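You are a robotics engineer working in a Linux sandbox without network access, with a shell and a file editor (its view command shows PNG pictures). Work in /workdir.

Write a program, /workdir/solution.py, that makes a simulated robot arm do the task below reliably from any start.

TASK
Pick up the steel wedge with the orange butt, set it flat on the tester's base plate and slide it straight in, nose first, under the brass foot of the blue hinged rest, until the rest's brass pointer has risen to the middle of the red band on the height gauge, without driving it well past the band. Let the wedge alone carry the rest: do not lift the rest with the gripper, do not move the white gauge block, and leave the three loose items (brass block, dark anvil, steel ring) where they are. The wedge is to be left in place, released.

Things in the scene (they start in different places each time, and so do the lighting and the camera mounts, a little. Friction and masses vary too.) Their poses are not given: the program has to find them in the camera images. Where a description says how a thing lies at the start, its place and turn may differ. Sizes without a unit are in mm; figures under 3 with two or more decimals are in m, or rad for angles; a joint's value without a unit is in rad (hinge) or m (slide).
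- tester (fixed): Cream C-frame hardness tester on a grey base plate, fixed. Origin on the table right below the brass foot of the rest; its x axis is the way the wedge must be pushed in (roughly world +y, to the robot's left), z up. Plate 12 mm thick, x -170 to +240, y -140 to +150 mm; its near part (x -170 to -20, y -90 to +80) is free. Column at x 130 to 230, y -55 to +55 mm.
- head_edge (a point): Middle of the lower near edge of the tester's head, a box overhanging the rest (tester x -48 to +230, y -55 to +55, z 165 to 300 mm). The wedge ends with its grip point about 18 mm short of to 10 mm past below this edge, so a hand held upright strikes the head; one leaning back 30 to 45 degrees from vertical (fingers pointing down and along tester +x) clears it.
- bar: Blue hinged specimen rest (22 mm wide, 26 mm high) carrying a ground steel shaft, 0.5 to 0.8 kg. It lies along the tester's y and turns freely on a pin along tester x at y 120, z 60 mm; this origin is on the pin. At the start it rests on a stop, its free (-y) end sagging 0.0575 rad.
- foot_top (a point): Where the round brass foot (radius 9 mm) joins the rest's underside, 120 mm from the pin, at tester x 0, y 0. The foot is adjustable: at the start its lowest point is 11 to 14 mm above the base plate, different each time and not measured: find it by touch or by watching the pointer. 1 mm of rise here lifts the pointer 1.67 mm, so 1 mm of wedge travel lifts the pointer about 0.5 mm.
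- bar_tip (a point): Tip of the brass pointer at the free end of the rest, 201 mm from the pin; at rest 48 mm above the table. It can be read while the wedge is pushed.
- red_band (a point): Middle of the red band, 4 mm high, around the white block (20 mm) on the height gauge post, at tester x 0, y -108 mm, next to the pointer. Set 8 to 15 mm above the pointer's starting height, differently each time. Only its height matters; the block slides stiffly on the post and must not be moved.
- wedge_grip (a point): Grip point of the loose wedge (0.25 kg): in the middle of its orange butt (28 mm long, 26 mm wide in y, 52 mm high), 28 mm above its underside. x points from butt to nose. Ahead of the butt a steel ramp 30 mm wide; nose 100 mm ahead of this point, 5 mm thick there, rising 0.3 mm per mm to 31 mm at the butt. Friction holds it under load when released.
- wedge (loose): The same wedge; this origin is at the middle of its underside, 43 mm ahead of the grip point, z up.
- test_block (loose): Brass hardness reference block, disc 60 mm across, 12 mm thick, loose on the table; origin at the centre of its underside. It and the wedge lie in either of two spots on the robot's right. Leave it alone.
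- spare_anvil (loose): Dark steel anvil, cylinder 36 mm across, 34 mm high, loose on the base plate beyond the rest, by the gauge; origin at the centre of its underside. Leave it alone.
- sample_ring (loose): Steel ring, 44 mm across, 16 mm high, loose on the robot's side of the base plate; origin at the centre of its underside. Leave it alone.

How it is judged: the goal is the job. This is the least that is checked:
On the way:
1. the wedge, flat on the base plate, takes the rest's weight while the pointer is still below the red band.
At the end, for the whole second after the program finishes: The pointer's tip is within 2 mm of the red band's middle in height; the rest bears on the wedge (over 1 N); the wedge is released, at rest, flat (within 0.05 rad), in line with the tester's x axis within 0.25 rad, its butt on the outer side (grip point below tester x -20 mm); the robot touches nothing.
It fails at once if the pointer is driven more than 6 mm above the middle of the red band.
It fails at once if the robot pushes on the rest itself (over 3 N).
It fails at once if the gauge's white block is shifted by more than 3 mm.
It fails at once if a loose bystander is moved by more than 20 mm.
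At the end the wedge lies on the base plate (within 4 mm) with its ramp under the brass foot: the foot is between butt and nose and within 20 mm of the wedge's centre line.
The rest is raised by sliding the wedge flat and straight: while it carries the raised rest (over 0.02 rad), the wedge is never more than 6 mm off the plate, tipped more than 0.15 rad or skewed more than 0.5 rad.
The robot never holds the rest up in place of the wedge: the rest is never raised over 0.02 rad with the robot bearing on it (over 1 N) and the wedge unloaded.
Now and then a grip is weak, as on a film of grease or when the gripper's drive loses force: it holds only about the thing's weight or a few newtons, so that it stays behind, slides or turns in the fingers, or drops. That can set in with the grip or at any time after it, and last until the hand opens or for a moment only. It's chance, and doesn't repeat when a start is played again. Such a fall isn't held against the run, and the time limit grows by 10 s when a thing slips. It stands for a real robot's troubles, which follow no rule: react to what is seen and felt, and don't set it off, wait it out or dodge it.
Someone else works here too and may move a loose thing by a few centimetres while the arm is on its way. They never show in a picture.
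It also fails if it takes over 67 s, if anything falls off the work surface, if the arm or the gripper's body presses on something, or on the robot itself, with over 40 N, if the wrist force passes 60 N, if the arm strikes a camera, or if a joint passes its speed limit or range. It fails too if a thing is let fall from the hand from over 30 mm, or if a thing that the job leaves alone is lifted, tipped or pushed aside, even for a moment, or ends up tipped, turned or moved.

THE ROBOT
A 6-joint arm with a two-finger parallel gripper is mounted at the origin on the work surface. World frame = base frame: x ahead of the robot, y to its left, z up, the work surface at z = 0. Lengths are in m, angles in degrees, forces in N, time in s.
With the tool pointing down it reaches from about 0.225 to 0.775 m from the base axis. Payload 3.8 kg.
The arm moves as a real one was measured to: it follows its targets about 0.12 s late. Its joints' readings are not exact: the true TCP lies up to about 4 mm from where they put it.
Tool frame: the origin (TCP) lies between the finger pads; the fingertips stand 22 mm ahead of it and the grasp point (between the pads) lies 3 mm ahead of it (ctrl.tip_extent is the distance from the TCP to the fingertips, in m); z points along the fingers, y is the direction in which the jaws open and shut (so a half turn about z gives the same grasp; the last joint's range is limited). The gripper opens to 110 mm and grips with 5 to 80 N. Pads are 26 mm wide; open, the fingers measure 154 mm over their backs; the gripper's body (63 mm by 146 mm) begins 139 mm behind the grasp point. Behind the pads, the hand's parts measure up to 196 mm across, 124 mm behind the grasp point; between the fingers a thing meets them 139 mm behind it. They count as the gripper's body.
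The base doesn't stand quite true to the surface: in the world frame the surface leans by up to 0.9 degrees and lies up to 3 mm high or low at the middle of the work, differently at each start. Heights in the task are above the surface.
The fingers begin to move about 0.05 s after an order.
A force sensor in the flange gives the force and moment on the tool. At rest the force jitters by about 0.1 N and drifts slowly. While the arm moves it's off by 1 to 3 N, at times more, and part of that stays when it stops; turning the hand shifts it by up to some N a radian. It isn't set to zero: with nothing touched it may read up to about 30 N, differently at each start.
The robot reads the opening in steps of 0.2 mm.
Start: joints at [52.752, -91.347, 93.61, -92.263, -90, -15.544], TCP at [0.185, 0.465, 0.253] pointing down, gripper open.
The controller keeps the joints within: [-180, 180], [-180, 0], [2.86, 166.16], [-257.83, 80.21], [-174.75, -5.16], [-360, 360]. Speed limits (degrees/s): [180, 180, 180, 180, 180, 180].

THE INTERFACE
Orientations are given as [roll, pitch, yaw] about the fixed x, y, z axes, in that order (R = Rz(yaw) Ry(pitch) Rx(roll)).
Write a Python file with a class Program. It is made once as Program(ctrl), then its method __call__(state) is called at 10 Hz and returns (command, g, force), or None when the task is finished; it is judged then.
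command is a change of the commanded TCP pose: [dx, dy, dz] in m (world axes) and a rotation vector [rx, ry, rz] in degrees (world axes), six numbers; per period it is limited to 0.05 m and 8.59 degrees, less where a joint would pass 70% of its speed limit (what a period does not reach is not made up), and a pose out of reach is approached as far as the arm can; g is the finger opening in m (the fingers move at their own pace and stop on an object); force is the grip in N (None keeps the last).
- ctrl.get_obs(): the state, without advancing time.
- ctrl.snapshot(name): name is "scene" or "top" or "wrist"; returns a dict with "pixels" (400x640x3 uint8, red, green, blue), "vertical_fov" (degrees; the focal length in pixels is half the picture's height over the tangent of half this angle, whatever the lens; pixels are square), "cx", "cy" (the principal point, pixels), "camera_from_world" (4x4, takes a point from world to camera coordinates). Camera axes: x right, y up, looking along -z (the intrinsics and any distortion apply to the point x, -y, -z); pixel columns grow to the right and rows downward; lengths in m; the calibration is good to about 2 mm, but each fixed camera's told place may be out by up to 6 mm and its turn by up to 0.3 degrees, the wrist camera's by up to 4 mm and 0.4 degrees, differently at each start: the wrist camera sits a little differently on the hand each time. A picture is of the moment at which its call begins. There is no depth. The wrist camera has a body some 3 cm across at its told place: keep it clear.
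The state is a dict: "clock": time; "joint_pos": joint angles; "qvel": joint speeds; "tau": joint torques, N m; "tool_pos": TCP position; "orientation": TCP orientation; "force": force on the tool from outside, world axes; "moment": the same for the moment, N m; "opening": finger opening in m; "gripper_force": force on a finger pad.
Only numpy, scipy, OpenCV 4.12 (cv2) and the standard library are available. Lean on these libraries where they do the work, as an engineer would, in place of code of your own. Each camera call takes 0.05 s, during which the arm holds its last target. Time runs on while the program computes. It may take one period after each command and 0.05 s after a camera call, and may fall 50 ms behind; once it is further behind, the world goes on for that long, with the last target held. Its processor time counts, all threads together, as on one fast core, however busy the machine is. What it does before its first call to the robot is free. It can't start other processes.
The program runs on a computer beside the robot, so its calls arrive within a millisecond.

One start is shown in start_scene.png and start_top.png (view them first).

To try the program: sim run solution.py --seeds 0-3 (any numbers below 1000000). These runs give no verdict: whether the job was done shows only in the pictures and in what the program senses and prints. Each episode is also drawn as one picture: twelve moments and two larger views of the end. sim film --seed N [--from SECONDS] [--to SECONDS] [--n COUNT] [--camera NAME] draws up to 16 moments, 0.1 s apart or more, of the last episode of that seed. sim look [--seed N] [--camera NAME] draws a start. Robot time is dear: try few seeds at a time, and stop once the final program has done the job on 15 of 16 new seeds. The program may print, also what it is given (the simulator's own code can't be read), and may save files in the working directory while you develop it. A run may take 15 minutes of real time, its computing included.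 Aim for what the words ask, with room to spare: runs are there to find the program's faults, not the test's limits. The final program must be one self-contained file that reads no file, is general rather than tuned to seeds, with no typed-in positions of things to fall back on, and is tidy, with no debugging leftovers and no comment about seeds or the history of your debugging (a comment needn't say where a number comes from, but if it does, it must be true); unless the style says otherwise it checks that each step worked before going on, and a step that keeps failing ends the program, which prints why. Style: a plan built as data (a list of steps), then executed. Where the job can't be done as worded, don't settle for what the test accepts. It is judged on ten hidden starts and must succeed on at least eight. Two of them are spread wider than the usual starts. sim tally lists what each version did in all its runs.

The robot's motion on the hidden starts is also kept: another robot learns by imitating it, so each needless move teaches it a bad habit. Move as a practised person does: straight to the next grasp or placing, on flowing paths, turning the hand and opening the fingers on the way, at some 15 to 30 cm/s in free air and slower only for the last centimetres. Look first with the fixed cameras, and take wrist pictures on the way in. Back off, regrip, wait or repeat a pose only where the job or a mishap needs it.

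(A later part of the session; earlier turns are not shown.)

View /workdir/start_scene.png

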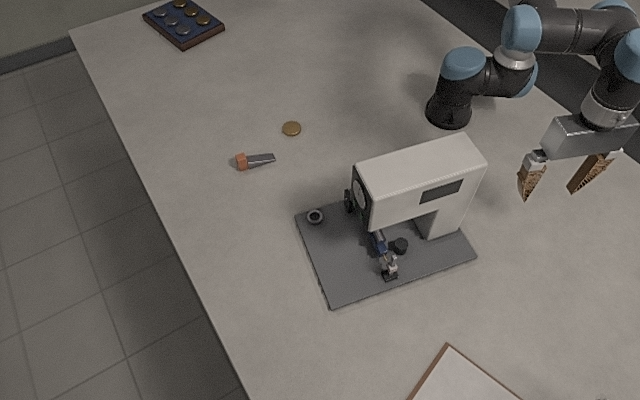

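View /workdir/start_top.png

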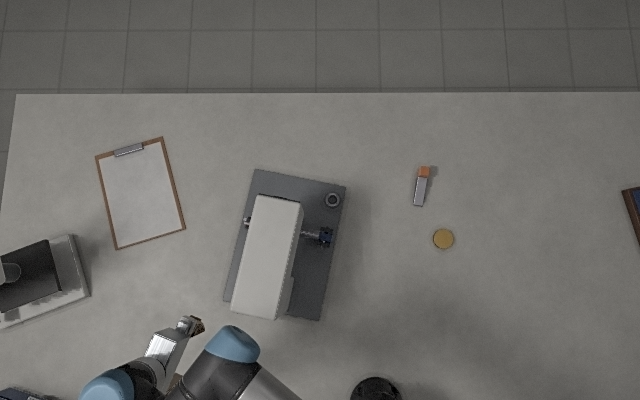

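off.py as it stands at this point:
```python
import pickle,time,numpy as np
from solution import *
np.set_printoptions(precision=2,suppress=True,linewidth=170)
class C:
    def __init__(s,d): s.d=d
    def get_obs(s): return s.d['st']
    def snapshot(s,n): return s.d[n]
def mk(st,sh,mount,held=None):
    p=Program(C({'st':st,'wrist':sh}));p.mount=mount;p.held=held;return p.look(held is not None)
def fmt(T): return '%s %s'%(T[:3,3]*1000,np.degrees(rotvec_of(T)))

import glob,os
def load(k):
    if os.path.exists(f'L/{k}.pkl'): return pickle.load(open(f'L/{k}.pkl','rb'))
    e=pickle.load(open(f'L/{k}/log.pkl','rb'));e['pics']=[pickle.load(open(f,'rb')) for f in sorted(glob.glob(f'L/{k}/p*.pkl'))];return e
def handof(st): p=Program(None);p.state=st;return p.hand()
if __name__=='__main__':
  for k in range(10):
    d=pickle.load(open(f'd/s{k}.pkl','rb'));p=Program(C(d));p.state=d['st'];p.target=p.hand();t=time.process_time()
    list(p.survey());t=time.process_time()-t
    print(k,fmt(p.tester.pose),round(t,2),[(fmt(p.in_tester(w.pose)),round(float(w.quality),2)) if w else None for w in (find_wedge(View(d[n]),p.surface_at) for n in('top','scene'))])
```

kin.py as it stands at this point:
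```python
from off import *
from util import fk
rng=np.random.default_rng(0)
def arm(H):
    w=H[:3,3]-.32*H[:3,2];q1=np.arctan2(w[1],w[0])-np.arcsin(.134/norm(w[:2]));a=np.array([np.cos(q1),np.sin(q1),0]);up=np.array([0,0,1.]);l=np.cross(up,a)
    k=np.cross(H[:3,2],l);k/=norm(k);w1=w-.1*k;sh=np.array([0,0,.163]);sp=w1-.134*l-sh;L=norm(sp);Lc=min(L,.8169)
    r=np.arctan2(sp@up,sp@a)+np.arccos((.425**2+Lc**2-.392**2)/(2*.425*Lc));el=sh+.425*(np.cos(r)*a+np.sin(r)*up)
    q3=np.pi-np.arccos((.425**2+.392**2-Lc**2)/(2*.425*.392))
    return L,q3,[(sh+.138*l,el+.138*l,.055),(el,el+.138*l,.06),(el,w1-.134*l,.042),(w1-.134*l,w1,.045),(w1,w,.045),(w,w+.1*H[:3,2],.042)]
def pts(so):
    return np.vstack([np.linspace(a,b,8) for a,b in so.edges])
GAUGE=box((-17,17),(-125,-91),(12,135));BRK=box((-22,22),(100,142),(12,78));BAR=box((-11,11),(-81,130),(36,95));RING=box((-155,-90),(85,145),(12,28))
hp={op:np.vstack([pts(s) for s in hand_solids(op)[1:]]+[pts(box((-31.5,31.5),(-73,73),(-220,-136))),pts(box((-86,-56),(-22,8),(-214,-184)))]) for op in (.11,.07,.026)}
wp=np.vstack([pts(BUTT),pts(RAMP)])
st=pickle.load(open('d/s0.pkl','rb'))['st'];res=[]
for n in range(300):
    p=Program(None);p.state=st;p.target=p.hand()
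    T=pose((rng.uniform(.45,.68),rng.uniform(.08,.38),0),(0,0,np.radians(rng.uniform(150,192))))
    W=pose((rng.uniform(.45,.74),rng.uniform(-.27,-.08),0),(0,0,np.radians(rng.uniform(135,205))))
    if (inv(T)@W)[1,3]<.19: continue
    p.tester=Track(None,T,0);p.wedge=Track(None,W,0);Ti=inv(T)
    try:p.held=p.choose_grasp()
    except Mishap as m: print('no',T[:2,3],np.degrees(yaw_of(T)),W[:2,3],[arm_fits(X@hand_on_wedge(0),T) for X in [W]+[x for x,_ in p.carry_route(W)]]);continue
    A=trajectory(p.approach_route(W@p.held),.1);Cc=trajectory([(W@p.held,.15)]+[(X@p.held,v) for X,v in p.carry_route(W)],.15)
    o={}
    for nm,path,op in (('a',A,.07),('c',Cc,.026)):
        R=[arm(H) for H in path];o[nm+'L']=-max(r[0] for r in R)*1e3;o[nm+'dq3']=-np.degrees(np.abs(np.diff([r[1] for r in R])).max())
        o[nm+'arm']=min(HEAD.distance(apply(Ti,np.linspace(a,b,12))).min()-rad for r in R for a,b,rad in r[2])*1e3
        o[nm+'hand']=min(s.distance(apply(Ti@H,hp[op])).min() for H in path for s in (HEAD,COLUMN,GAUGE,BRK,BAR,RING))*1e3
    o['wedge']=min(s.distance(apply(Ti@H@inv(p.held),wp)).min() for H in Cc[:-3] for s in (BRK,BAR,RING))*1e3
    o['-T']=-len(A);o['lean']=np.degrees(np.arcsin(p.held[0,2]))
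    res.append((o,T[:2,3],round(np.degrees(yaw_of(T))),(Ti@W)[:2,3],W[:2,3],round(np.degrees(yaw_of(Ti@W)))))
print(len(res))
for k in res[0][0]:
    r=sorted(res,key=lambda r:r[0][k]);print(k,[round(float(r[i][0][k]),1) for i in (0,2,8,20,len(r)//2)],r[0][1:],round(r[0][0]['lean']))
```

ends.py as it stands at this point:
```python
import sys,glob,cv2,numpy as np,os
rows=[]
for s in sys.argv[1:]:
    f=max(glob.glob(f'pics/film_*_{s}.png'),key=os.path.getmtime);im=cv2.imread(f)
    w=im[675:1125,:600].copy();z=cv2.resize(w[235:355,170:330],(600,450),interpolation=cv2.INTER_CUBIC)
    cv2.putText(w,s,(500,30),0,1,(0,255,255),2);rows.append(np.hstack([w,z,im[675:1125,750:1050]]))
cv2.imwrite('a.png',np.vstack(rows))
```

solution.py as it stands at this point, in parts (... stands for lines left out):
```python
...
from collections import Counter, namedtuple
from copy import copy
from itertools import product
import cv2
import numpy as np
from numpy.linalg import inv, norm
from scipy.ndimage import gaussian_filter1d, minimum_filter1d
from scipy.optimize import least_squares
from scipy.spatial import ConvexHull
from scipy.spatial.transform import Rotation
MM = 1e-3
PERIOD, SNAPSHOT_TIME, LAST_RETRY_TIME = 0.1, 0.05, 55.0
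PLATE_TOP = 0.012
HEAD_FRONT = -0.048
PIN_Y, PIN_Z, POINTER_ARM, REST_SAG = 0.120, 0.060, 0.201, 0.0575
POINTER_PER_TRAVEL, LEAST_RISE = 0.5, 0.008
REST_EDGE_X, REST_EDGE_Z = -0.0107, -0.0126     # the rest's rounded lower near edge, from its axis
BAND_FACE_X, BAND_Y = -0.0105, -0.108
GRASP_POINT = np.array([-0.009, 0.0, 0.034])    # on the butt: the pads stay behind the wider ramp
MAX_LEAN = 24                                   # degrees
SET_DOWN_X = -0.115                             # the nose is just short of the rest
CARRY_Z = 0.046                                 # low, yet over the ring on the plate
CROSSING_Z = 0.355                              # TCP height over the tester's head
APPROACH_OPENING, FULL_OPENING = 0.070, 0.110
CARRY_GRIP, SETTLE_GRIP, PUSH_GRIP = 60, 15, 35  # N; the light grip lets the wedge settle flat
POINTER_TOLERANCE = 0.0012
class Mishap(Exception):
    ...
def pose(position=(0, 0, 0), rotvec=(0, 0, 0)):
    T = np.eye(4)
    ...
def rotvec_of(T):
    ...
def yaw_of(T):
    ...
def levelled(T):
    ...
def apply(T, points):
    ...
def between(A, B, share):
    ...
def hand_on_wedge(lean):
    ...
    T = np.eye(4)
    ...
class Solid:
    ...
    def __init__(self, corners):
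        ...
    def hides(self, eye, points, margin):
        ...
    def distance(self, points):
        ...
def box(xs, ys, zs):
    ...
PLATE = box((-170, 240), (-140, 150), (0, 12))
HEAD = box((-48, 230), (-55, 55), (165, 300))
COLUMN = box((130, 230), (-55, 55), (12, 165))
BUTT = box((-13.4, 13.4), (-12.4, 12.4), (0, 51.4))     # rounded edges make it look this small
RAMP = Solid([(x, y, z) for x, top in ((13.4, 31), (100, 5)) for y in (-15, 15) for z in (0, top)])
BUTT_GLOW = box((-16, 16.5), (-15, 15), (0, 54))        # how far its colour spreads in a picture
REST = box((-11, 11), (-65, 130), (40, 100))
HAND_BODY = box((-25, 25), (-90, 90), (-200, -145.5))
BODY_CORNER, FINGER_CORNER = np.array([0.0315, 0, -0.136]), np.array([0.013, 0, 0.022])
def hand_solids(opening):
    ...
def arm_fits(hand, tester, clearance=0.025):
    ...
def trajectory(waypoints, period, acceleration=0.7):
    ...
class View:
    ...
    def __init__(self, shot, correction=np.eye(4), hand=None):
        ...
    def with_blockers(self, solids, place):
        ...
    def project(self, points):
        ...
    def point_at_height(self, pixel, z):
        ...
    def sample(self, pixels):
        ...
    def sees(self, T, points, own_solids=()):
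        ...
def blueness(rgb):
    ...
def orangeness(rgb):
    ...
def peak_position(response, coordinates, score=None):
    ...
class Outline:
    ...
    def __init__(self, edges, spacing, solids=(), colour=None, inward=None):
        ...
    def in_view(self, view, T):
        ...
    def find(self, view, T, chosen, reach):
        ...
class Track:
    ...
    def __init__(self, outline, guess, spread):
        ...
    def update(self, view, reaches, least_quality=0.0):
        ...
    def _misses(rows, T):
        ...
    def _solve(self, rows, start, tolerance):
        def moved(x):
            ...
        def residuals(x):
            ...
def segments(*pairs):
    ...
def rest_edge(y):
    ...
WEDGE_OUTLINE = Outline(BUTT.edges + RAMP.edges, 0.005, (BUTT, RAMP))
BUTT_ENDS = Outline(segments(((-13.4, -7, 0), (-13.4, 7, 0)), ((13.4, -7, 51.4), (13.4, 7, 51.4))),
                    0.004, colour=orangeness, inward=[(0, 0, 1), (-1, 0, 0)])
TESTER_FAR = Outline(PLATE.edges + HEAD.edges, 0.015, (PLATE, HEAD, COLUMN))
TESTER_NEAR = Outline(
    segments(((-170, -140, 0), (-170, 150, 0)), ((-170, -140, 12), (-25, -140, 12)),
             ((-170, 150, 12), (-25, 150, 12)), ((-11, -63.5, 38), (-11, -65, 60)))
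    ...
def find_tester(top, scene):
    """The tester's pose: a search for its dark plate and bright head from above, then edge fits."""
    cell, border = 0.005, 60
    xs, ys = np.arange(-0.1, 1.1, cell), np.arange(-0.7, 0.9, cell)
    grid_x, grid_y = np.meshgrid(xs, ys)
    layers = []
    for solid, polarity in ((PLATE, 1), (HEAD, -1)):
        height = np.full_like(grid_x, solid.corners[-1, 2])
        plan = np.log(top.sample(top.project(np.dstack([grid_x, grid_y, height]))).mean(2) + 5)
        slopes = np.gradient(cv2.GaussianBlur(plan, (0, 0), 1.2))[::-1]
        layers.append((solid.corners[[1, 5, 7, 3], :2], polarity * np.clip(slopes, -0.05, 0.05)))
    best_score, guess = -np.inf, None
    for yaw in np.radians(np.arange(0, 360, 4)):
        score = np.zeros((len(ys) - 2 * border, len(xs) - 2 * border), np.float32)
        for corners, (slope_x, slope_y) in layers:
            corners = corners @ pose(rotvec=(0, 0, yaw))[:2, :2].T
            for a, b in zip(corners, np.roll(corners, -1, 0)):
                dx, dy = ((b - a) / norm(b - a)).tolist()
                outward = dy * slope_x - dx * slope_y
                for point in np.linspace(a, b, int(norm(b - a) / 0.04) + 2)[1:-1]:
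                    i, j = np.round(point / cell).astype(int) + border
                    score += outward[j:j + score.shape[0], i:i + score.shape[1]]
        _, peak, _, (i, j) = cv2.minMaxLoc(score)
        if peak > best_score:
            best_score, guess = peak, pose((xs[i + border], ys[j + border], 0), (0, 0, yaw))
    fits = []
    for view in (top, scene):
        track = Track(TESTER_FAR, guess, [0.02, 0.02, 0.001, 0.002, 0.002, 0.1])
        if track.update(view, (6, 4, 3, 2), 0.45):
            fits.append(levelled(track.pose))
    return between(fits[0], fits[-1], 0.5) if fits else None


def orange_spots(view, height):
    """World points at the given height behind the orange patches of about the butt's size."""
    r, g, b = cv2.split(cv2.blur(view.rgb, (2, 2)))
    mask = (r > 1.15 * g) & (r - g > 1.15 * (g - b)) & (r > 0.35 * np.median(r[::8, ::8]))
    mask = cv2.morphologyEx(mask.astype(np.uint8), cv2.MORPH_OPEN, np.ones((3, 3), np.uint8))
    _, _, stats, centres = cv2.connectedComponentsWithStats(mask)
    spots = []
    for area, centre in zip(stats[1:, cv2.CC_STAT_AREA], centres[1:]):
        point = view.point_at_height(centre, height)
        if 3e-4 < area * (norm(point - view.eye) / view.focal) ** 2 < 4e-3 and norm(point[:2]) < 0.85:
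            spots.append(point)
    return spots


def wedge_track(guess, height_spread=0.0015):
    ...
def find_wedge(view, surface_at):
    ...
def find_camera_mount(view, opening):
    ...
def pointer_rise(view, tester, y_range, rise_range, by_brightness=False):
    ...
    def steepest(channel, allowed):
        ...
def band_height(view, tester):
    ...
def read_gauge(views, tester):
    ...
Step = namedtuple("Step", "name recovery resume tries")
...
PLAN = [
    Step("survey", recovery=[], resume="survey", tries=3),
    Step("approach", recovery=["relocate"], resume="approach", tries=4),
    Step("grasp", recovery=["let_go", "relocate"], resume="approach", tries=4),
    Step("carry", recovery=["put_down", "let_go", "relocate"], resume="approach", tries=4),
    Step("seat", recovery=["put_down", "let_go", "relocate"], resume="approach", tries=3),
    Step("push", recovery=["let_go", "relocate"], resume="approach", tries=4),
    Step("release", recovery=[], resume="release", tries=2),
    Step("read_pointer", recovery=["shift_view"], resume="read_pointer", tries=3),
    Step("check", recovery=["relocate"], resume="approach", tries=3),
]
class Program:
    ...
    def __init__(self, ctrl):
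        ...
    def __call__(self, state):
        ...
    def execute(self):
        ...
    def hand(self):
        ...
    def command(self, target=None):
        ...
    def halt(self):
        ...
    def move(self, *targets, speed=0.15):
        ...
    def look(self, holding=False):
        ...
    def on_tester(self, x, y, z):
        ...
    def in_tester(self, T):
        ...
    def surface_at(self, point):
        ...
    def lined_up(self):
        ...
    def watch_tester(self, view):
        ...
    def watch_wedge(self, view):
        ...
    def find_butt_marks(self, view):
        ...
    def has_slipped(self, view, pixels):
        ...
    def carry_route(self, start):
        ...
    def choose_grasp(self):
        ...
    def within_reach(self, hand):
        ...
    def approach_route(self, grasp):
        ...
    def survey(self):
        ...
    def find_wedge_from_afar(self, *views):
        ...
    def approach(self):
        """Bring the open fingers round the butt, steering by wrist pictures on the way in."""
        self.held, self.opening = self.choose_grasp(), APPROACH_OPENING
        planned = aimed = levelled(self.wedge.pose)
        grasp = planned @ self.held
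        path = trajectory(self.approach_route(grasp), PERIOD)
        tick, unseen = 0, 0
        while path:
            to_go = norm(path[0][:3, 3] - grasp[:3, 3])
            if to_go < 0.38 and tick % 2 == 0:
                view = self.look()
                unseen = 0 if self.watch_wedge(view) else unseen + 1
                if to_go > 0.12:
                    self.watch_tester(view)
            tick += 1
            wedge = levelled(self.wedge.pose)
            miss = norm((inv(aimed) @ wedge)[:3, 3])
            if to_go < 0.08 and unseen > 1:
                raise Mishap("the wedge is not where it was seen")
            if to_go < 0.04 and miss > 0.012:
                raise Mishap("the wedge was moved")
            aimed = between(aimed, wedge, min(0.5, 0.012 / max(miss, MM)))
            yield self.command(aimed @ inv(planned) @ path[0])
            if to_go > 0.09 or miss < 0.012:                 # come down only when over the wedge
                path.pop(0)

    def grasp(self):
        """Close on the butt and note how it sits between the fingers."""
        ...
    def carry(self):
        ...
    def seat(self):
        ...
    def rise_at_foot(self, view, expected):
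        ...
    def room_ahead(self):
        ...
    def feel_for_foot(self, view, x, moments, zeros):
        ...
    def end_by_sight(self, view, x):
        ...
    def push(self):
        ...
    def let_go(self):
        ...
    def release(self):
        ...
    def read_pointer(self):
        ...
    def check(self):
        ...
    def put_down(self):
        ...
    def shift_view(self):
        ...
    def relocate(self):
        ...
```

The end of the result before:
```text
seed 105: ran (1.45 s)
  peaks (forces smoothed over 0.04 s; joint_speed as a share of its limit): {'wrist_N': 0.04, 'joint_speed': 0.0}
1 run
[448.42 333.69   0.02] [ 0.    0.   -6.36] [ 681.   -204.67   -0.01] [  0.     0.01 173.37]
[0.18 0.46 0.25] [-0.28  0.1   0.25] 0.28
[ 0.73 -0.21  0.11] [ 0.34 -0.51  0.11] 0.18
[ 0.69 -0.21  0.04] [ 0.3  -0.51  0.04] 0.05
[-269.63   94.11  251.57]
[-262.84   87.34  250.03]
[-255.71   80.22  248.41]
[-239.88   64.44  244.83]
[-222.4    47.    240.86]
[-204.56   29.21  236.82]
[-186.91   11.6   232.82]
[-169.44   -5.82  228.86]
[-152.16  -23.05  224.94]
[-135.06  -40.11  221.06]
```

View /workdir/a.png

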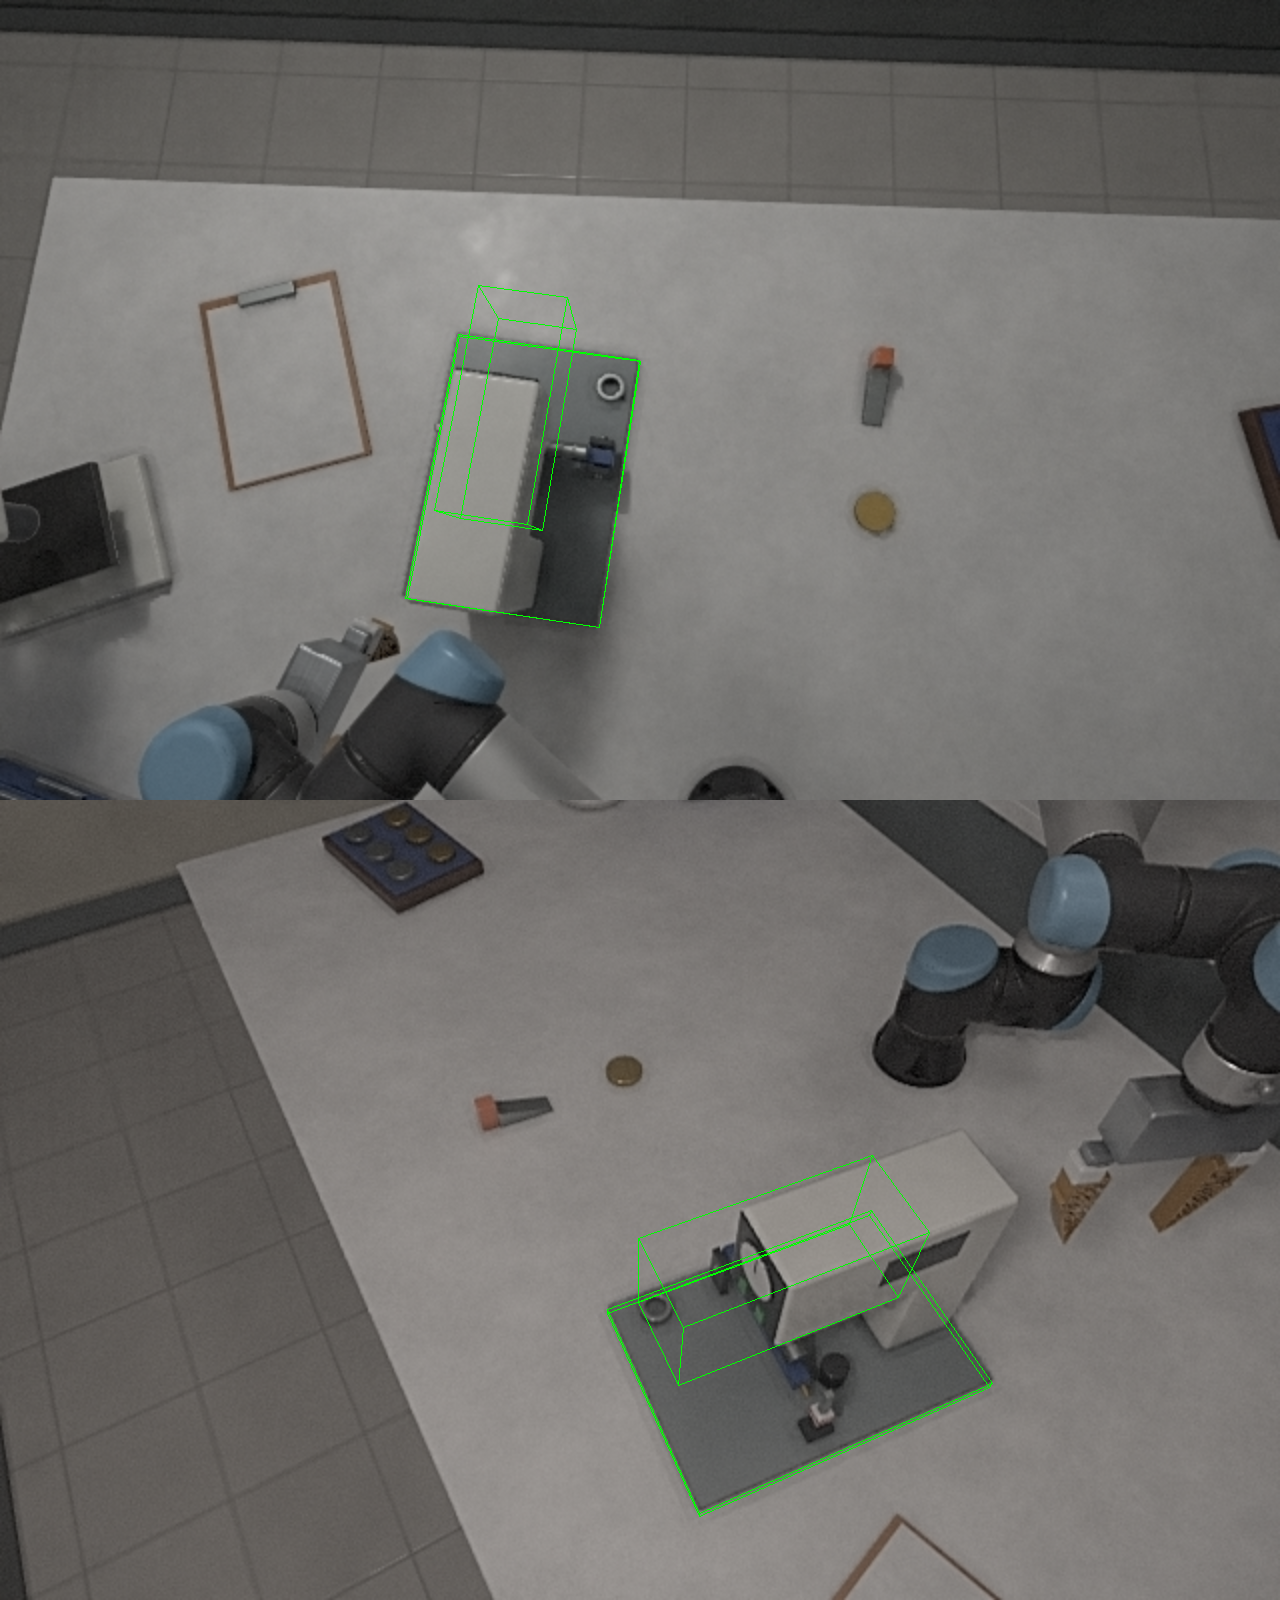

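```bash
cd /workdir && cat > t12.py <<'EOF'
from off import *
import glob
def starts():
    for f in sorted(glob.glob('d/s*.pkl'),key=lambda f:int(f[3:-4])):
        yield f,pickle.load(open(f,'rb'))
    for k in (0,1,2,3,5,6,7,8,9,10,11,12,13):
        e=load(k);d={}
        for tag,n,st,sh in e['pics'][:3]: d[n]=sh;d['st']=st
        yield k,d
if __name__=='__main__':
  FL=pose((.07,.01,0),(0,0,np.pi));HO=Outline(HEAD.edges,.015,(HEAD,))
  for k,d in starts():
    V=View(d['top']),View(d['scene']);T=find_tester(*V);s=''
    for G in(T,T@FL):
        s+=' | %4.0f'%np.degrees(yaw_of(G))
        for v in V:
            t=Track(TESTER_FAR,G,[0.02,0.02,0.001,0.002,0.002,0.1]);t.update(v,(6,4,3,2));seen=HO.in_view(v,t.pose);_,_,o,w=HO.find(v,t.pose,seen,2)
            s+=' q%.2f h%.2f'%(t.quality,(np.minimum(2*w,1)*(abs(o)<1.3)).mean())
    print(k,s)
EOF
python3 t12.py
```

```text
d/s0.pkl  |  161 q0.84 h0.82 q0.88 h0.78 |  -19 q0.50 h0.35 q0.48 h0.34
d/s1.pkl  |  174 q0.91 h0.82 q0.68 h0.66 |   -6 q0.60 h0.20 q0.52 h0.24
d/s2.pkl  |  167 q0.83 h0.77 q0.87 h0.85 |  -13 q0.58 h0.16 q0.46 h0.19
d/s3.pkl  | -179 q0.84 h0.71 q0.79 h0.64 |    1 q0.42 h0.06 q0.56 h0.16
d/s4.pkl  | -180 q0.85 h0.68 q0.80 h0.61 |    0 q0.54 h0.39 q0.53 h0.25
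d/s5.pkl  |  161 q0.94 h0.86 q0.79 h0.62 |  -19 q0.55 h0.13 q0.57 h0.23
d/s6.pkl  |  167 q0.87 h0.75 q0.77 h0.58 |  -13 q0.46 h0.13 q0.49 h0.32
d/s7.pkl  | -177 q0.98 h0.94 q0.76 h0.60 |    3 q0.47 h0.05 q0.56 h0.19
d/s8.pkl  |  162 q0.82 h0.66 q0.68 h0.48 |  -18 q0.30 h0.24 q0.62 h0.27
d/s9.pkl  |  170 q0.85 h0.70 q0.86 h0.72 |  -10 q0.55 h0.11 q0.56 h0.28
d/s10.pkl  |   -6 q0.56 h0.11 q0.58 h0.23 |  174 q0.90 h0.82 q0.86 h0.77
0  |  174 q0.93 h0.84 q0.72 h0.70 |   -6 q0.60 h0.21 q0.52 h0.22
1  |  161 q0.84 h0.90 q0.88 h0.78 |  -19 q0.50 h0.34 q0.44 h0.28
2  |  170 q0.85 h0.72 q0.85 h0.74 |  -10 q0.46 h0.13 q0.61 h0.28
3  |  167 q0.81 h0.77 q0.85 h0.81 |  -13 q0.57 h0.17 q0.45 h0.18
5  |  161 q0.93 h0.86 q0.78 h0.63 |  -19 q0.57 h0.19 q0.55 h0.23
6  |  164 q0.86 h0.75 q0.81 h0.66 |  -16 q0.48 h0.14 q0.48 h0.24
7  | -179 q0.85 h0.70 q0.78 h0.66 |    1 q0.42 h0.06 q0.51 h0.11
8  | -180 q0.85 h0.69 q0.79 h0.68 |    0 q0.53 h0.40 q0.50 h0.25
9  |  174 q0.93 h0.84 q0.72 h0.70 |   -6 q0.60 h0.21 q0.52 h0.22
10  |  161 q0.93 h0.86 q0.78 h0.63 |  -19 q0.57 h0.19 q0.55 h0.23
11  | -180 q0.85 h0.69 q0.79 h0.68 |    0 q0.53 h0.40 q0.50 h0.25
12  |  164 q0.86 h0.75 q0.81 h0.66 |  -16 q0.48 h0.14 q0.48 h0.24
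13  |  167 q0.86 h0.73 q0.79 h0.59 |  -13 q0.45 h0.15 q0.50 h0.33
```

```bash
cd /workdir && cp solution.py v3.py && python3 - <<'EOF'
s=open('solution.py').read()
old=s[s.index("    fits = []\n    for view in (top, scene):"):s.index("def orange_spots")]
new='''    # The plate looks the same after a half turn, so both turns are fitted and the head's edges decide.
    best_quality, tester = 0.64, None
    for start in (guess, guess @ pose(2 * PLATE.corners.mean(0) * [1, 1, 0], (0, 0, np.pi))):
        tracks = [Track(TESTER_FAR, start, [0.02, 0.02, 0.001, 0.002, 0.002, 0.1]) for _ in range(2)]
        fits = [levelled(track.pose) for track, view in zip(tracks, (top, scene))
                if track.update(view, (6, 4, 3, 2), 0.55)]
        quality = np.mean([track.quality for track in tracks])
        if quality > best_quality:
            best_quality, tester = quality, between(fits[0], fits[-1], 0.5)
    return tester


'''
s=s.replace(old,new)
s=s.replace('''            aimed = between(aimed, wedge, min(0.5, 0.012 / max(miss, MM)))
            yield self.command(aimed @ inv(planned) @ path[0])
''','''            aimed = between(aimed, wedge, min(0.5, 0.012 / max(miss, MM)))
            forces.append(self.state["force"])
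            yield self.command(aimed @ inv(planned) @ path[0])
            if norm(self.state["force"] - np.median(forces[-5:], axis=0)) > 14:
                yield self.command(self.hand())
                raise Mishap("the hand ran into something")
''').replace("        tick, unseen = 0, 0\n","        tick, unseen, forces = 0, 0, []\n")
open('solution.py','w').write(s)
EOF
cat > t13.py <<'EOF'
from t12 import *
for k,d in starts():
    t=time.process_time();T=find_tester(View(d['top']),View(d['scene']));print(k,fmt(T),round(time.process_time()-t,2))
for k in (0,1,2,3,5,6,7,8,9,10,11,12,13):
    F=[l[1]['force'] for l in load(k)['log'] if l[0]=='approach'];print(k,round(max(norm(F[i]-np.median(F[max(0,i-5):i],0)) for i in range(1,len(F))),1),end='; ')
EOF
python3 t13.py; sed -e 's/rng.uniform(.45,.68),rng.uniform(.08,.38)/rng.uniform(.46,.56),rng.uniform(.25,.38)/; s/apply(Ti@H,hp\[op\])).min() for H in path/apply(Ti@H,hp[.11 if nm=="a" and i<5 else op])).min() for i,H in enumerate(path)/; s/range(300)/range(150)/' kin.py > kin2.py; python3 kin2.py
```

```text
d/s0.pkl [558.11 124.46  -0.01] [  0.     0.   160.92] 0.24
d/s1.pkl [574.77 222.68  -0.17] [  0.     0.   174.21] 0.24
d/s2.pkl [582.47 262.5   -0.09] [  0.     0.   166.52] 0.27
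d/s3.pkl [489.13 249.32  -0.03] [  -0.    -0.  -179.3] 0.26
d/s4.pkl [630.47 214.99  -0.23] [  -0.    -0.  -179.7] 0.29
d/s5.pkl [566.61 170.33  -0.05] [  0.     0.   161.34] 0.27
d/s6.pkl [616.42 162.56  -0.06] [  0.     0.   167.09] 0.25
d/s7.pkl [485.64 145.73  -0.03] [  -0.    -0.  -177.3] 0.26
d/s8.pkl [527.42 336.85  -0.22] [  0.     0.   161.68] 0.27
d/s9.pkl [564.97 294.01  -0.07] [  0.     0.   170.26] 0.24
d/s10.pkl [521.37 334.69  -0.16] [  0.     0.   173.37] 0.28
0 [574.8  222.64  -0.18] [  0.     0.   174.22] 0.25
1 [557.87 124.59   0.02] [  0.     0.   161.11] 0.19
2 [537.77 200.38  -0.1 ] [  0.     0.   170.33] 0.2
3 [582.48 262.5   -0.08] [  0.     0.   166.52] 0.2
5 [566.6  170.38  -0.04] [  0.     0.   161.34] 0.2
6 [566.08 159.65  -0.21] [  0.     0.   164.48] 0.19
7 [489.04 249.39  -0.03] [  -0.     -0.   -179.25] 0.21
8 [630.6  214.9   -0.23] [  -0.     -0.   -179.74] 0.2
9 [574.8  222.64  -0.18] [  0.     0.   174.22] 0.2
10 [566.6  170.38  -0.04] [  0.     0.   161.34] 0.21
11 [630.6  214.9   -0.23] [  -0.     -0.   -179.74] 0.21
12 [566.08 159.65  -0.21] [  0.     0.   164.48] 0.19
13 [616.45 162.43  -0.06] [  0.    0.  167.1] 0.19
0 2.1; 1 2.4; 2 2.5; 3 2.8; 5 2.6; 6 2.1; 7 2.8; 8 3.0; 9 2.9; 10 2.8; 11 3.0; 12 2.7; 13 2.2; 150
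aL [-796.9, -795.0, -793.7, -791.0, -716.2] (array([0.4695, 0.2506]), 164, array([-0.39  ,  0.3753]), array([ 0.7373, -0.2197]), 30) 18
adq3 [-5.3, -5.0, -4.9, -4.6, -3.5] (array([0.5255, 0.3688]), 153, array([-0.4075,  0.427 ]), array([ 0.6921, -0.1975]), 5) 24
aarm [71.1, 89.9, 120.2, 142.8, 166.3] (array([0.4749, 0.2614]), -179, array([-0.2185,  0.3659]), array([ 0.6995, -0.1008]), -10) 24
ahand [6.1, 8.1, 10.0, 20.9, 32.0] (array([0.48  , 0.3725]), 165, array([-0.133 ,  0.5057]), array([ 0.4806, -0.1505]), 35) 24
cL [-797.6, -795.9, -793.4, -790.5, -768.7] (array([0.5437, 0.3485]), 179, array([-0.1788,  0.4592]), array([ 0.7148, -0.1137]), -31) 22
cdq3 [-6.6, -6.5, -5.8, -5.2, -3.4] (array([0.5457, 0.2544]), -179, array([0.0489, 0.3598]), array([ 0.5009, -0.106 ]), -8) 23
carm [33.9, 34.5, 36.0, 40.6, 85.1] (array([0.5457, 0.2544]), -179, array([0.0489, 0.3598]), array([ 0.5009, -0.106 ]), -8) 23
chand [29.4, 29.4, 29.4, 29.5, 29.9] (array([0.5128, 0.3609]), 158, array([-0.2681,  0.4521]), array([ 0.5878, -0.1593]), 31) 24
wedge [12.4, 12.4, 12.5, 12.6, 12.8] (array([0.512 , 0.3055]), 152, array([-0.1826,  0.3513]), array([ 0.5063, -0.0904]), -5) 24
-T [-55.0, -55.0, -54.0, -53.0, -50.0] (array([0.4777, 0.3004]), 153, array([-0.4168,  0.4078]), array([ 0.6605, -0.2533]), 10) 24
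lean [16.0, 17.0, 19.0, 20.0, 24.0] (array([0.5481, 0.3164]), 164, array([-0.3245,  0.4561]), array([ 0.7385, -0.21  ]), -17) 16
```

```bash
cd /workdir && sim run solution.py --seeds 105 | grep -v drawn; sim run solution.py --seeds 200-203 | grep -v drawn; sed -i 's/rows.append(np.hstack(\[w,z,im\[675:1125,750:1050\]\]))/rows.append(cv2.resize(np.hstack([w,z,im[675:1125,750:1050]]),None,fx=.7,fy=.7,interpolation=cv2.INTER_AREA))/' ends.py; python3 ends.py 105 200 201 202 203
```

View /workdir/a.png

```text
seed 105: ran (18.69 s, 0.54 s of it while the program computed)
  peaks (forces smoothed over 0.04 s; joint_speed as a share of its limit): {'wrist_N': 11.33, 'joint_speed': 0.31}; upsets: ['wedge was moved 29 mm at 4.5 s']
  printed:
    0.0 s, survey: the tester is not to be seen
    7.5 s, carry: the wedge slipped in the fingers
    Done: the pointer is +0.1 mm from the middle of the band.
1 run
seed 200: ran (15.09 s, 0.29 s of it while the program computed)
  peaks (forces smoothed over 0.04 s; joint_speed as a share of its limit): {'wrist_N': 11.8, 'joint_speed': 0.22}
  printed:
    Done: the pointer is -0.0 mm from the middle of the band.
seed 201: ran (22.9 s, 2.15 s of it while the program computed)
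  peaks (forces smoothed over 0.04 s; joint_speed as a share of its limit): {'wrist_N': 23.76, 'joint_speed': 0.35}
  printed:
    8.3 s, carry: the wedge ran into something
    13.9 s, grasp: the butt is not well gripped (opening 24.1 mm)
    17.8 s, grasp: the butt is not well gripped (opening 28.7 mm)
    20.6 s, grasp: the butt is not well gripped (opening 34.4 mm)
    21.6 s, grasp: the butt is not well gripped (opening 34.6 mm)
    Giving up: 'grasp' keeps failing or time is short (the butt is not well gripped (opening 34.6 mm)).
seed 202: ran (14.7 s, 0.2 s of it while the program computed)
  peaks (forces smoothed over 0.04 s; joint_speed as a share of its limit): {'wrist_N': 13.54, 'joint_speed': 0.19}
  printed:
    Done: the pointer is +0.3 mm from the middle of the band.
seed 203: ran (19.63 s, 0.18 s of it while the program computed)
  peaks (forces smoothed over 0.04 s; joint_speed as a share of its limit): {'wrist_N': 17.71, 'joint_speed': 0.26}; upsets: ['wedge was moved 23 mm at 3.8 s']
  printed:
    7.3 s, carry: the wedge slipped in the fingers
    Done: the pointer is +0.5 mm from the middle of the band.
4 run
```

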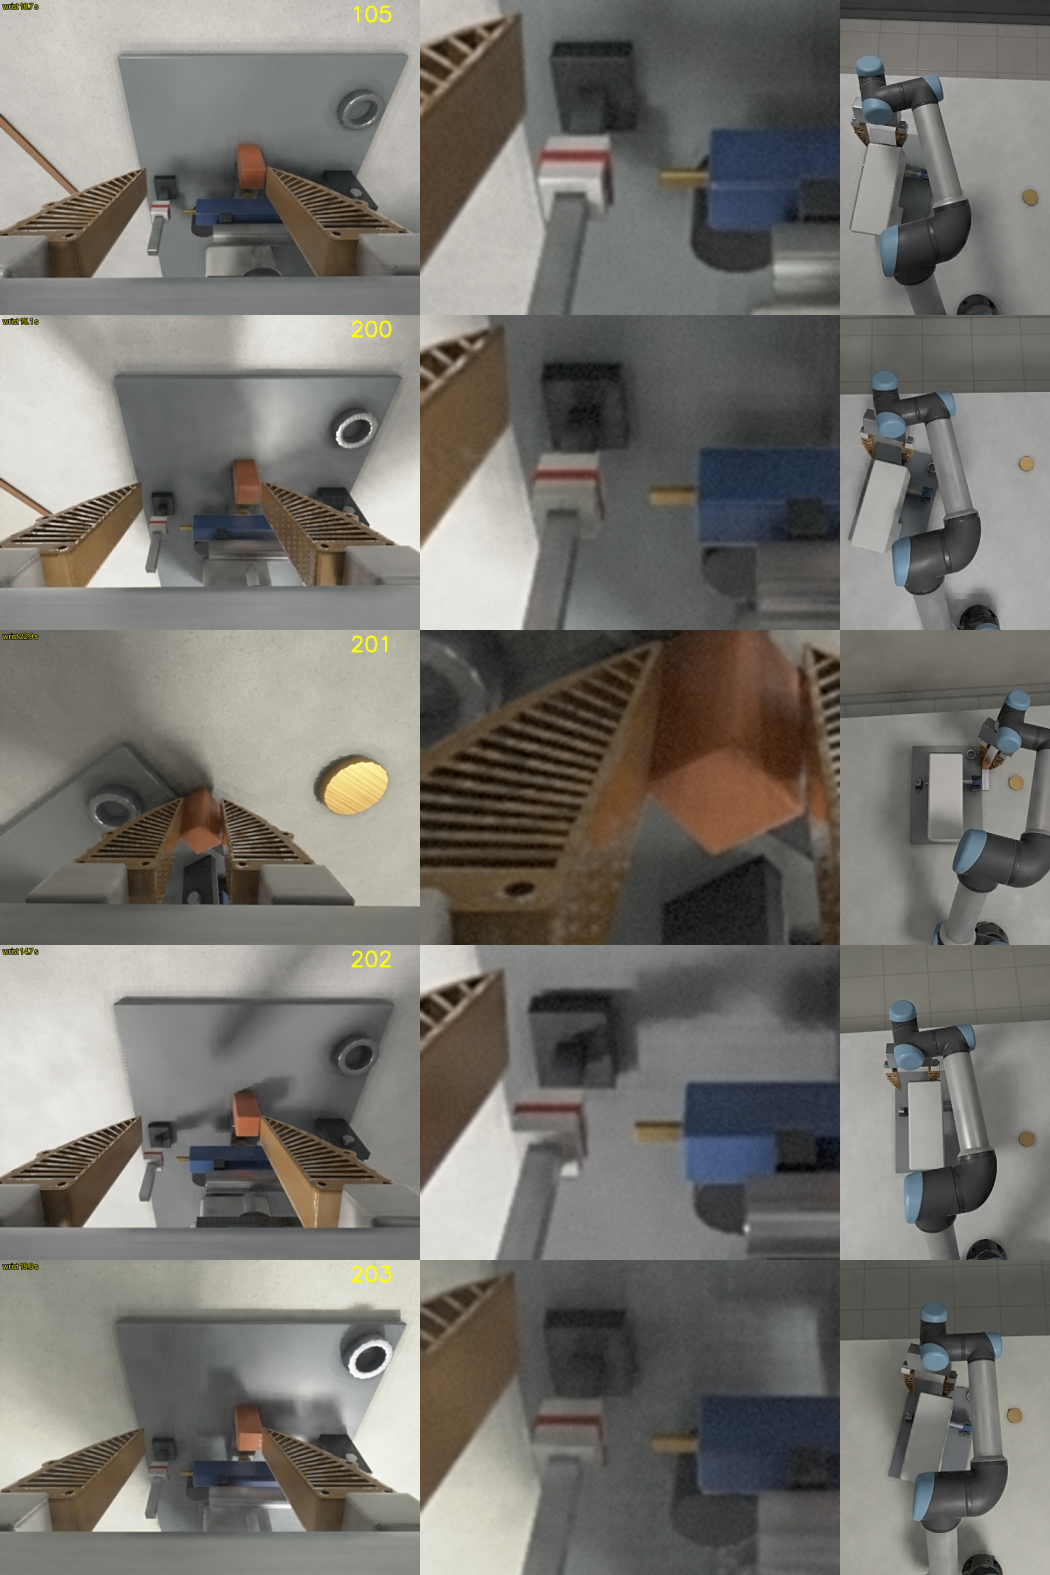

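```bash
cd /workdir && sim film --seed 201 --from 6.4 --to 13.9 --n 16 --camera wrist; sim film --seed 203 --from 6.2 --to 9.2 --n 16 --camera wrist; sim film --seed 105 --from 6.6 --to 8.6 --n 16 --camera wrist; sim tally | tail -3
```

```text
picture: /workdir/pics/part_3_201.png
picture: /workdir/pics/part_4_203.png
picture: /workdir/pics/part_5_105.png
version 10, inj_e.py: 1 runs, on seeds 13; peak wrist force 19 N, highest fall 16 mm, largest shift of a thing to be left alone 0 mm
version 11, solution.py: 8 runs, on seeds 100-107; peak wrist force 60 N, highest fall 0 mm, largest shift of a thing to be left alone 0 mm
version 12, solution.py as it stands: 5 runs, on seeds 105,200-203; peak wrist force 24 N, highest fall 11 mm, largest shift of a thing to be left alone 4 mm
```

View /workdir/pics/part_3_201.png

View /workdir/pics/part_4_203.png

View /workdir/pics/part_5_105.png

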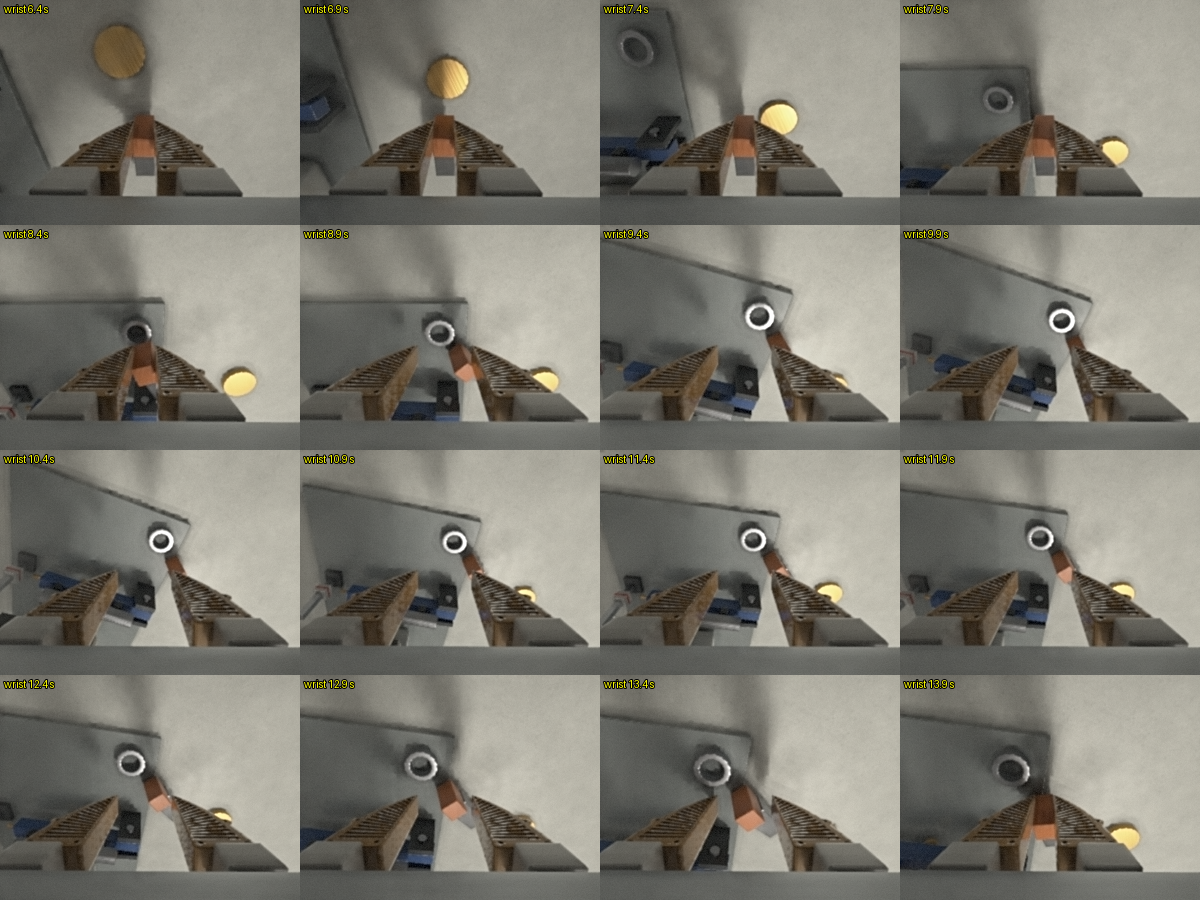

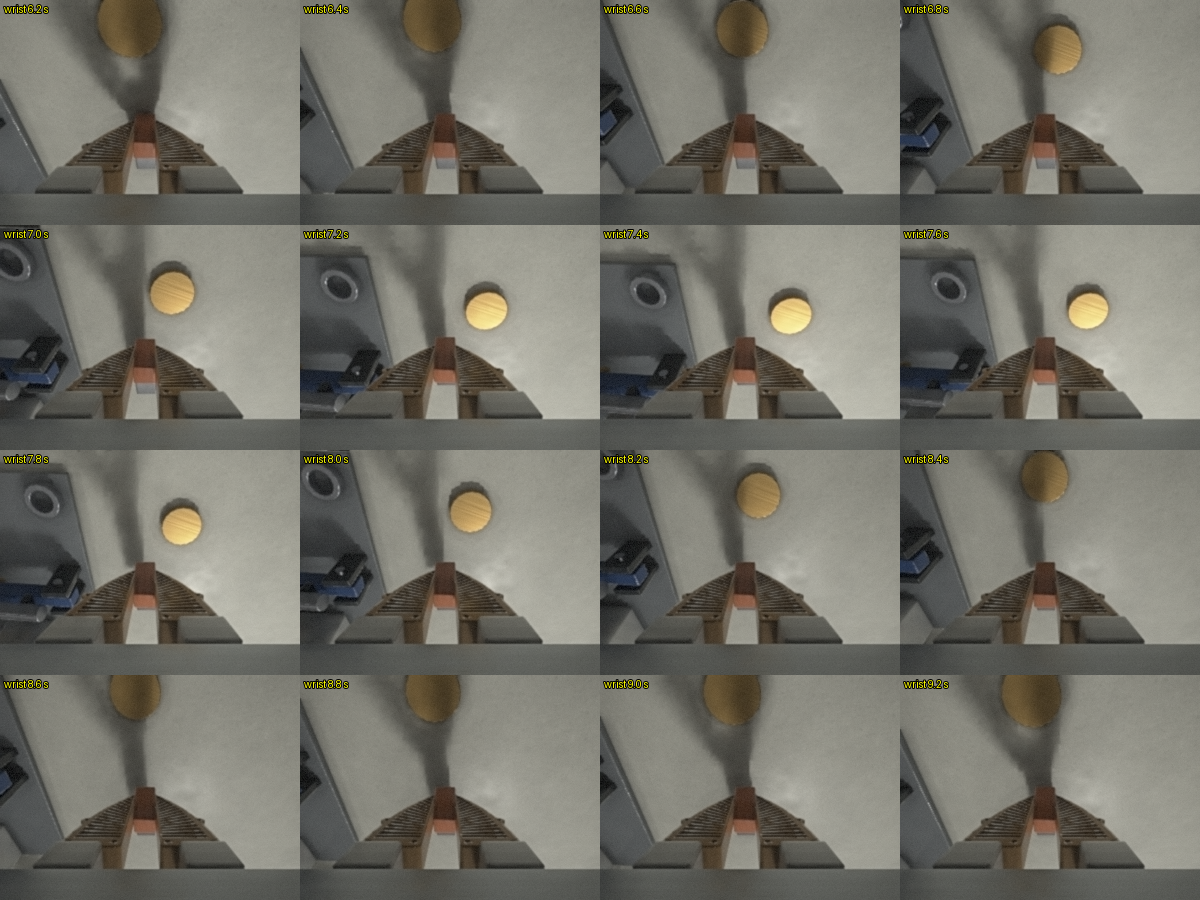

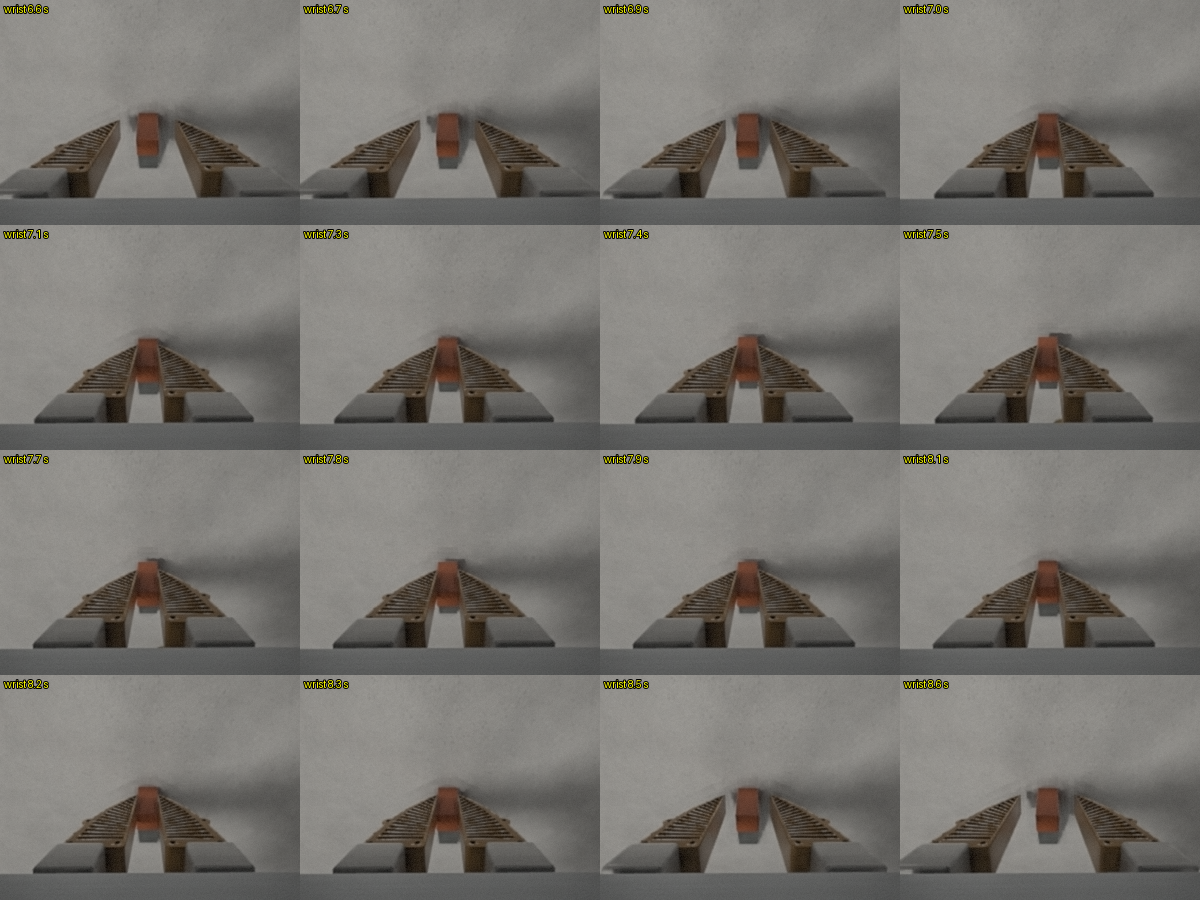

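```bash
cd /workdir && sim film --seed 201 --from 7.2 --to 8.7 --n 16 --camera wrist; cat solution.py devtail.py > dev.py; cat >> dev.py <<'EOF'
    def inject(s,r):
        if s.tag in('approach','carry'): print('%.1f'%s.state['clock'],s.tag,(inv(s.tester.guess)@s.tester.pose)[:3,3].round(4),np.degrees(rotvec_of(inv(s.tester.guess)@s.tester.pose)).round(1),round(s.tester.quality,2),len(s.tester.sightings),s.in_tester(s.hand()@inv(s.held))[:3,3].round(3)) if s.state['clock']>3 else 0
        return None if s.tag in('put_down','seat') else r
EOF
sim run dev.py --seeds 201
```

```text
picture: /workdir/pics/part_6_201.png
seed 201: ran (9.54 s, 0.19 s of it while the program computed)
  peaks (forces smoothed over 0.04 s; joint_speed as a share of its limit): {'wrist_N': 20.47, 'joint_speed': 0.27}
  printed:
    log 14
    3.0 approach [ 0.0234 -0.0014 -0.0003] [-0.   0.1 -0.2] 0.83 3 [0.123 0.18  0.282]
    3.2 approach [ 0.0234 -0.0014 -0.0003] [-0.   0.1 -0.2] 0.83 3 [0.112 0.197 0.262]
    3.3 approach [ 0.0234 -0.0014 -0.0003] [-0.   0.1 -0.2] 0.0 3 [0.105 0.209 0.245]
    3.4 approach [ 0.0234 -0.0014 -0.0003] [-0.   0.1 -0.2] 0.0 3 [0.096 0.224 0.224]
    3.5 approach [ 0.0234 -0.0014 -0.0003] [-0.   0.1 -0.2] 0.0 3 [0.089 0.234 0.208]
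    3.7 approach [ 0.0234 -0.0014 -0.0003] [-0.   0.1 -0.2] 0.0 3 [0.081 0.248 0.188]
    3.8 approach [ 0.0234 -0.0014 -0.0003] [-0.   0.1 -0.2] 0.0 3 [0.074 0.258 0.173]
    3.9 approach [ 0.0234 -0.0014 -0.0003] [-0.   0.1 -0.2] 0.0 3 [0.066 0.27  0.155]
    4.0 approach [ 0.0234 -0.0014 -0.0003] [-0.   0.1 -0.2] 0.0 3 [0.06  0.279 0.141]
    4.2 approach [ 0.0234 -0.0014 -0.0003] [-0.   0.1 -0.2] 0.0 3 [0.052 0.291 0.124]
    4.3 approach [ 0.0234 -0.0014 -0.0003] [-0.   0.1 -0.2] 0.0 3 [0.047 0.299 0.112]
    4.4 approach [ 0.0234 -0.0014 -0.0003] [-0.   0.1 -0.2] 0.0 3 [0.041 0.309 0.094]
    4.5 approach [ 0.0234 -0.0014 -0.0003] [-0.   0.1 -0.2] 0.0 3 [0.038 0.315 0.081]
    4.7 approach [ 0.0234 -0.0014 -0.0003] [-0.   0.1 -0.2] 0.0 3 [0.038 0.32  0.064]
    4.8 approach [ 0.0234 -0.0014 -0.0003] [-0.   0.1 -0.2] 0.0 3 [0.039 0.321 0.052]
    4.9 approach [ 0.0234 -0.0014 -0.0003] [-0.   0.1 -0.2] 0.0 3 [0.043 0.322 0.038]
    5.0 approach [ 0.0234 -0.0014 -0.0003] [-0.   0.1 -0.2] 0.0 3 [0.045 0.322 0.029]
    5.2 approach [ 0.0234 -0.0014 -0.0003] [-0.   0.1 -0.2] 0.0 3 [0.048 0.321 0.019]
    5.3 approach [ 0.0234 -0.0014 -0.0003] [-0.   0.1 -0.2] 0.0 3 [0.05  0.321 0.013]
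    5.4 approach [ 0.0234 -0.0014 -0.0003] [-0.   0.1 -0.2] 0.0 3 [0.052 0.321 0.005]
    6.0 carry [ 0.0234 -0.0014 -0.0003] [-0.   0.1 -0.2] 0.0 3 [ 0.055  0.321 -0.003]
    6.1 carry [ 0.0234 -0.0014 -0.0003] [-0.   0.1 -0.2] 0.0 3 [ 0.055  0.32  -0.002]
    6.3 carry [ 0.0234 -0.0014 -0.0003] [-0.   0.1 -0.2] 0.0 3 [0.055 0.32  0.006]
    6.4 carry [ 0.0234 -0.0014 -0.0003] [-0.   0.1 -0.2] 0.0 3 [0.053 0.319 0.024]
    6.6 carry [ 0.0234 -0.0014 -0.0003] [-0.   0.1 -0.2] 0.0 3 [0.044 0.313 0.039]
    6.7 carry [ 0.0234 -0.0014 -0.0003] [-0.   0.1 -0.2] 0.0 3 [0.027 0.301 0.043]
    6.9 carry [ 0.0234 -0.0014 -0.0003] [-0.   0.1 -0.2] 0.0 3 [0.009 0.287 0.044]
    7.0 carry [ 0.0234 -0.0014 -0.0003] [-0.   0.1 -0.2] 0.0 3 [-0.011  0.273  0.045]
    7.2 carry [ 0.022  -0.0003 -0.0052] [-0.1  0.  -0.2] 0.48 4 [-0.03   0.257  0.051]
    7.3 carry [ 0.0227 -0.0006 -0.002 ] [-0.1  0.1 -0.1] 0.39 5 [-0.053  0.242  0.048]
    7.5 carry [ 0.0227 -0.0006 -0.002 ] [-0.1  0.1 -0.1] 0.1 5 [-0.075  0.226  0.047]
    7.6 carry [ 0.0227 -0.0006 -0.002 ] [-0.1  0.1 -0.1] 0.02 5 [-0.099  0.209  0.048]
    7.8 carry [ 0.0227 -0.0006 -0.002 ] [-0.1  0.1 -0.1] 0.01 5 [-0.119  0.188  0.049]
    7.9 carry [ 0.0227 -0.0006 -0.002 ] [-0.1  0.1 -0.1] 0.01 5 [-0.132  0.161  0.049]
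    8.1 carry [ 0.0227 -0.0006 -0.002 ] [-0.1  0.1 -0.1] 0.01 5 [-0.137  0.137  0.048]
    8.2 s, carry: the wedge ran into something
seed 201 drawn, picture: /workdir/pics/film_41_201.png
1 run
```

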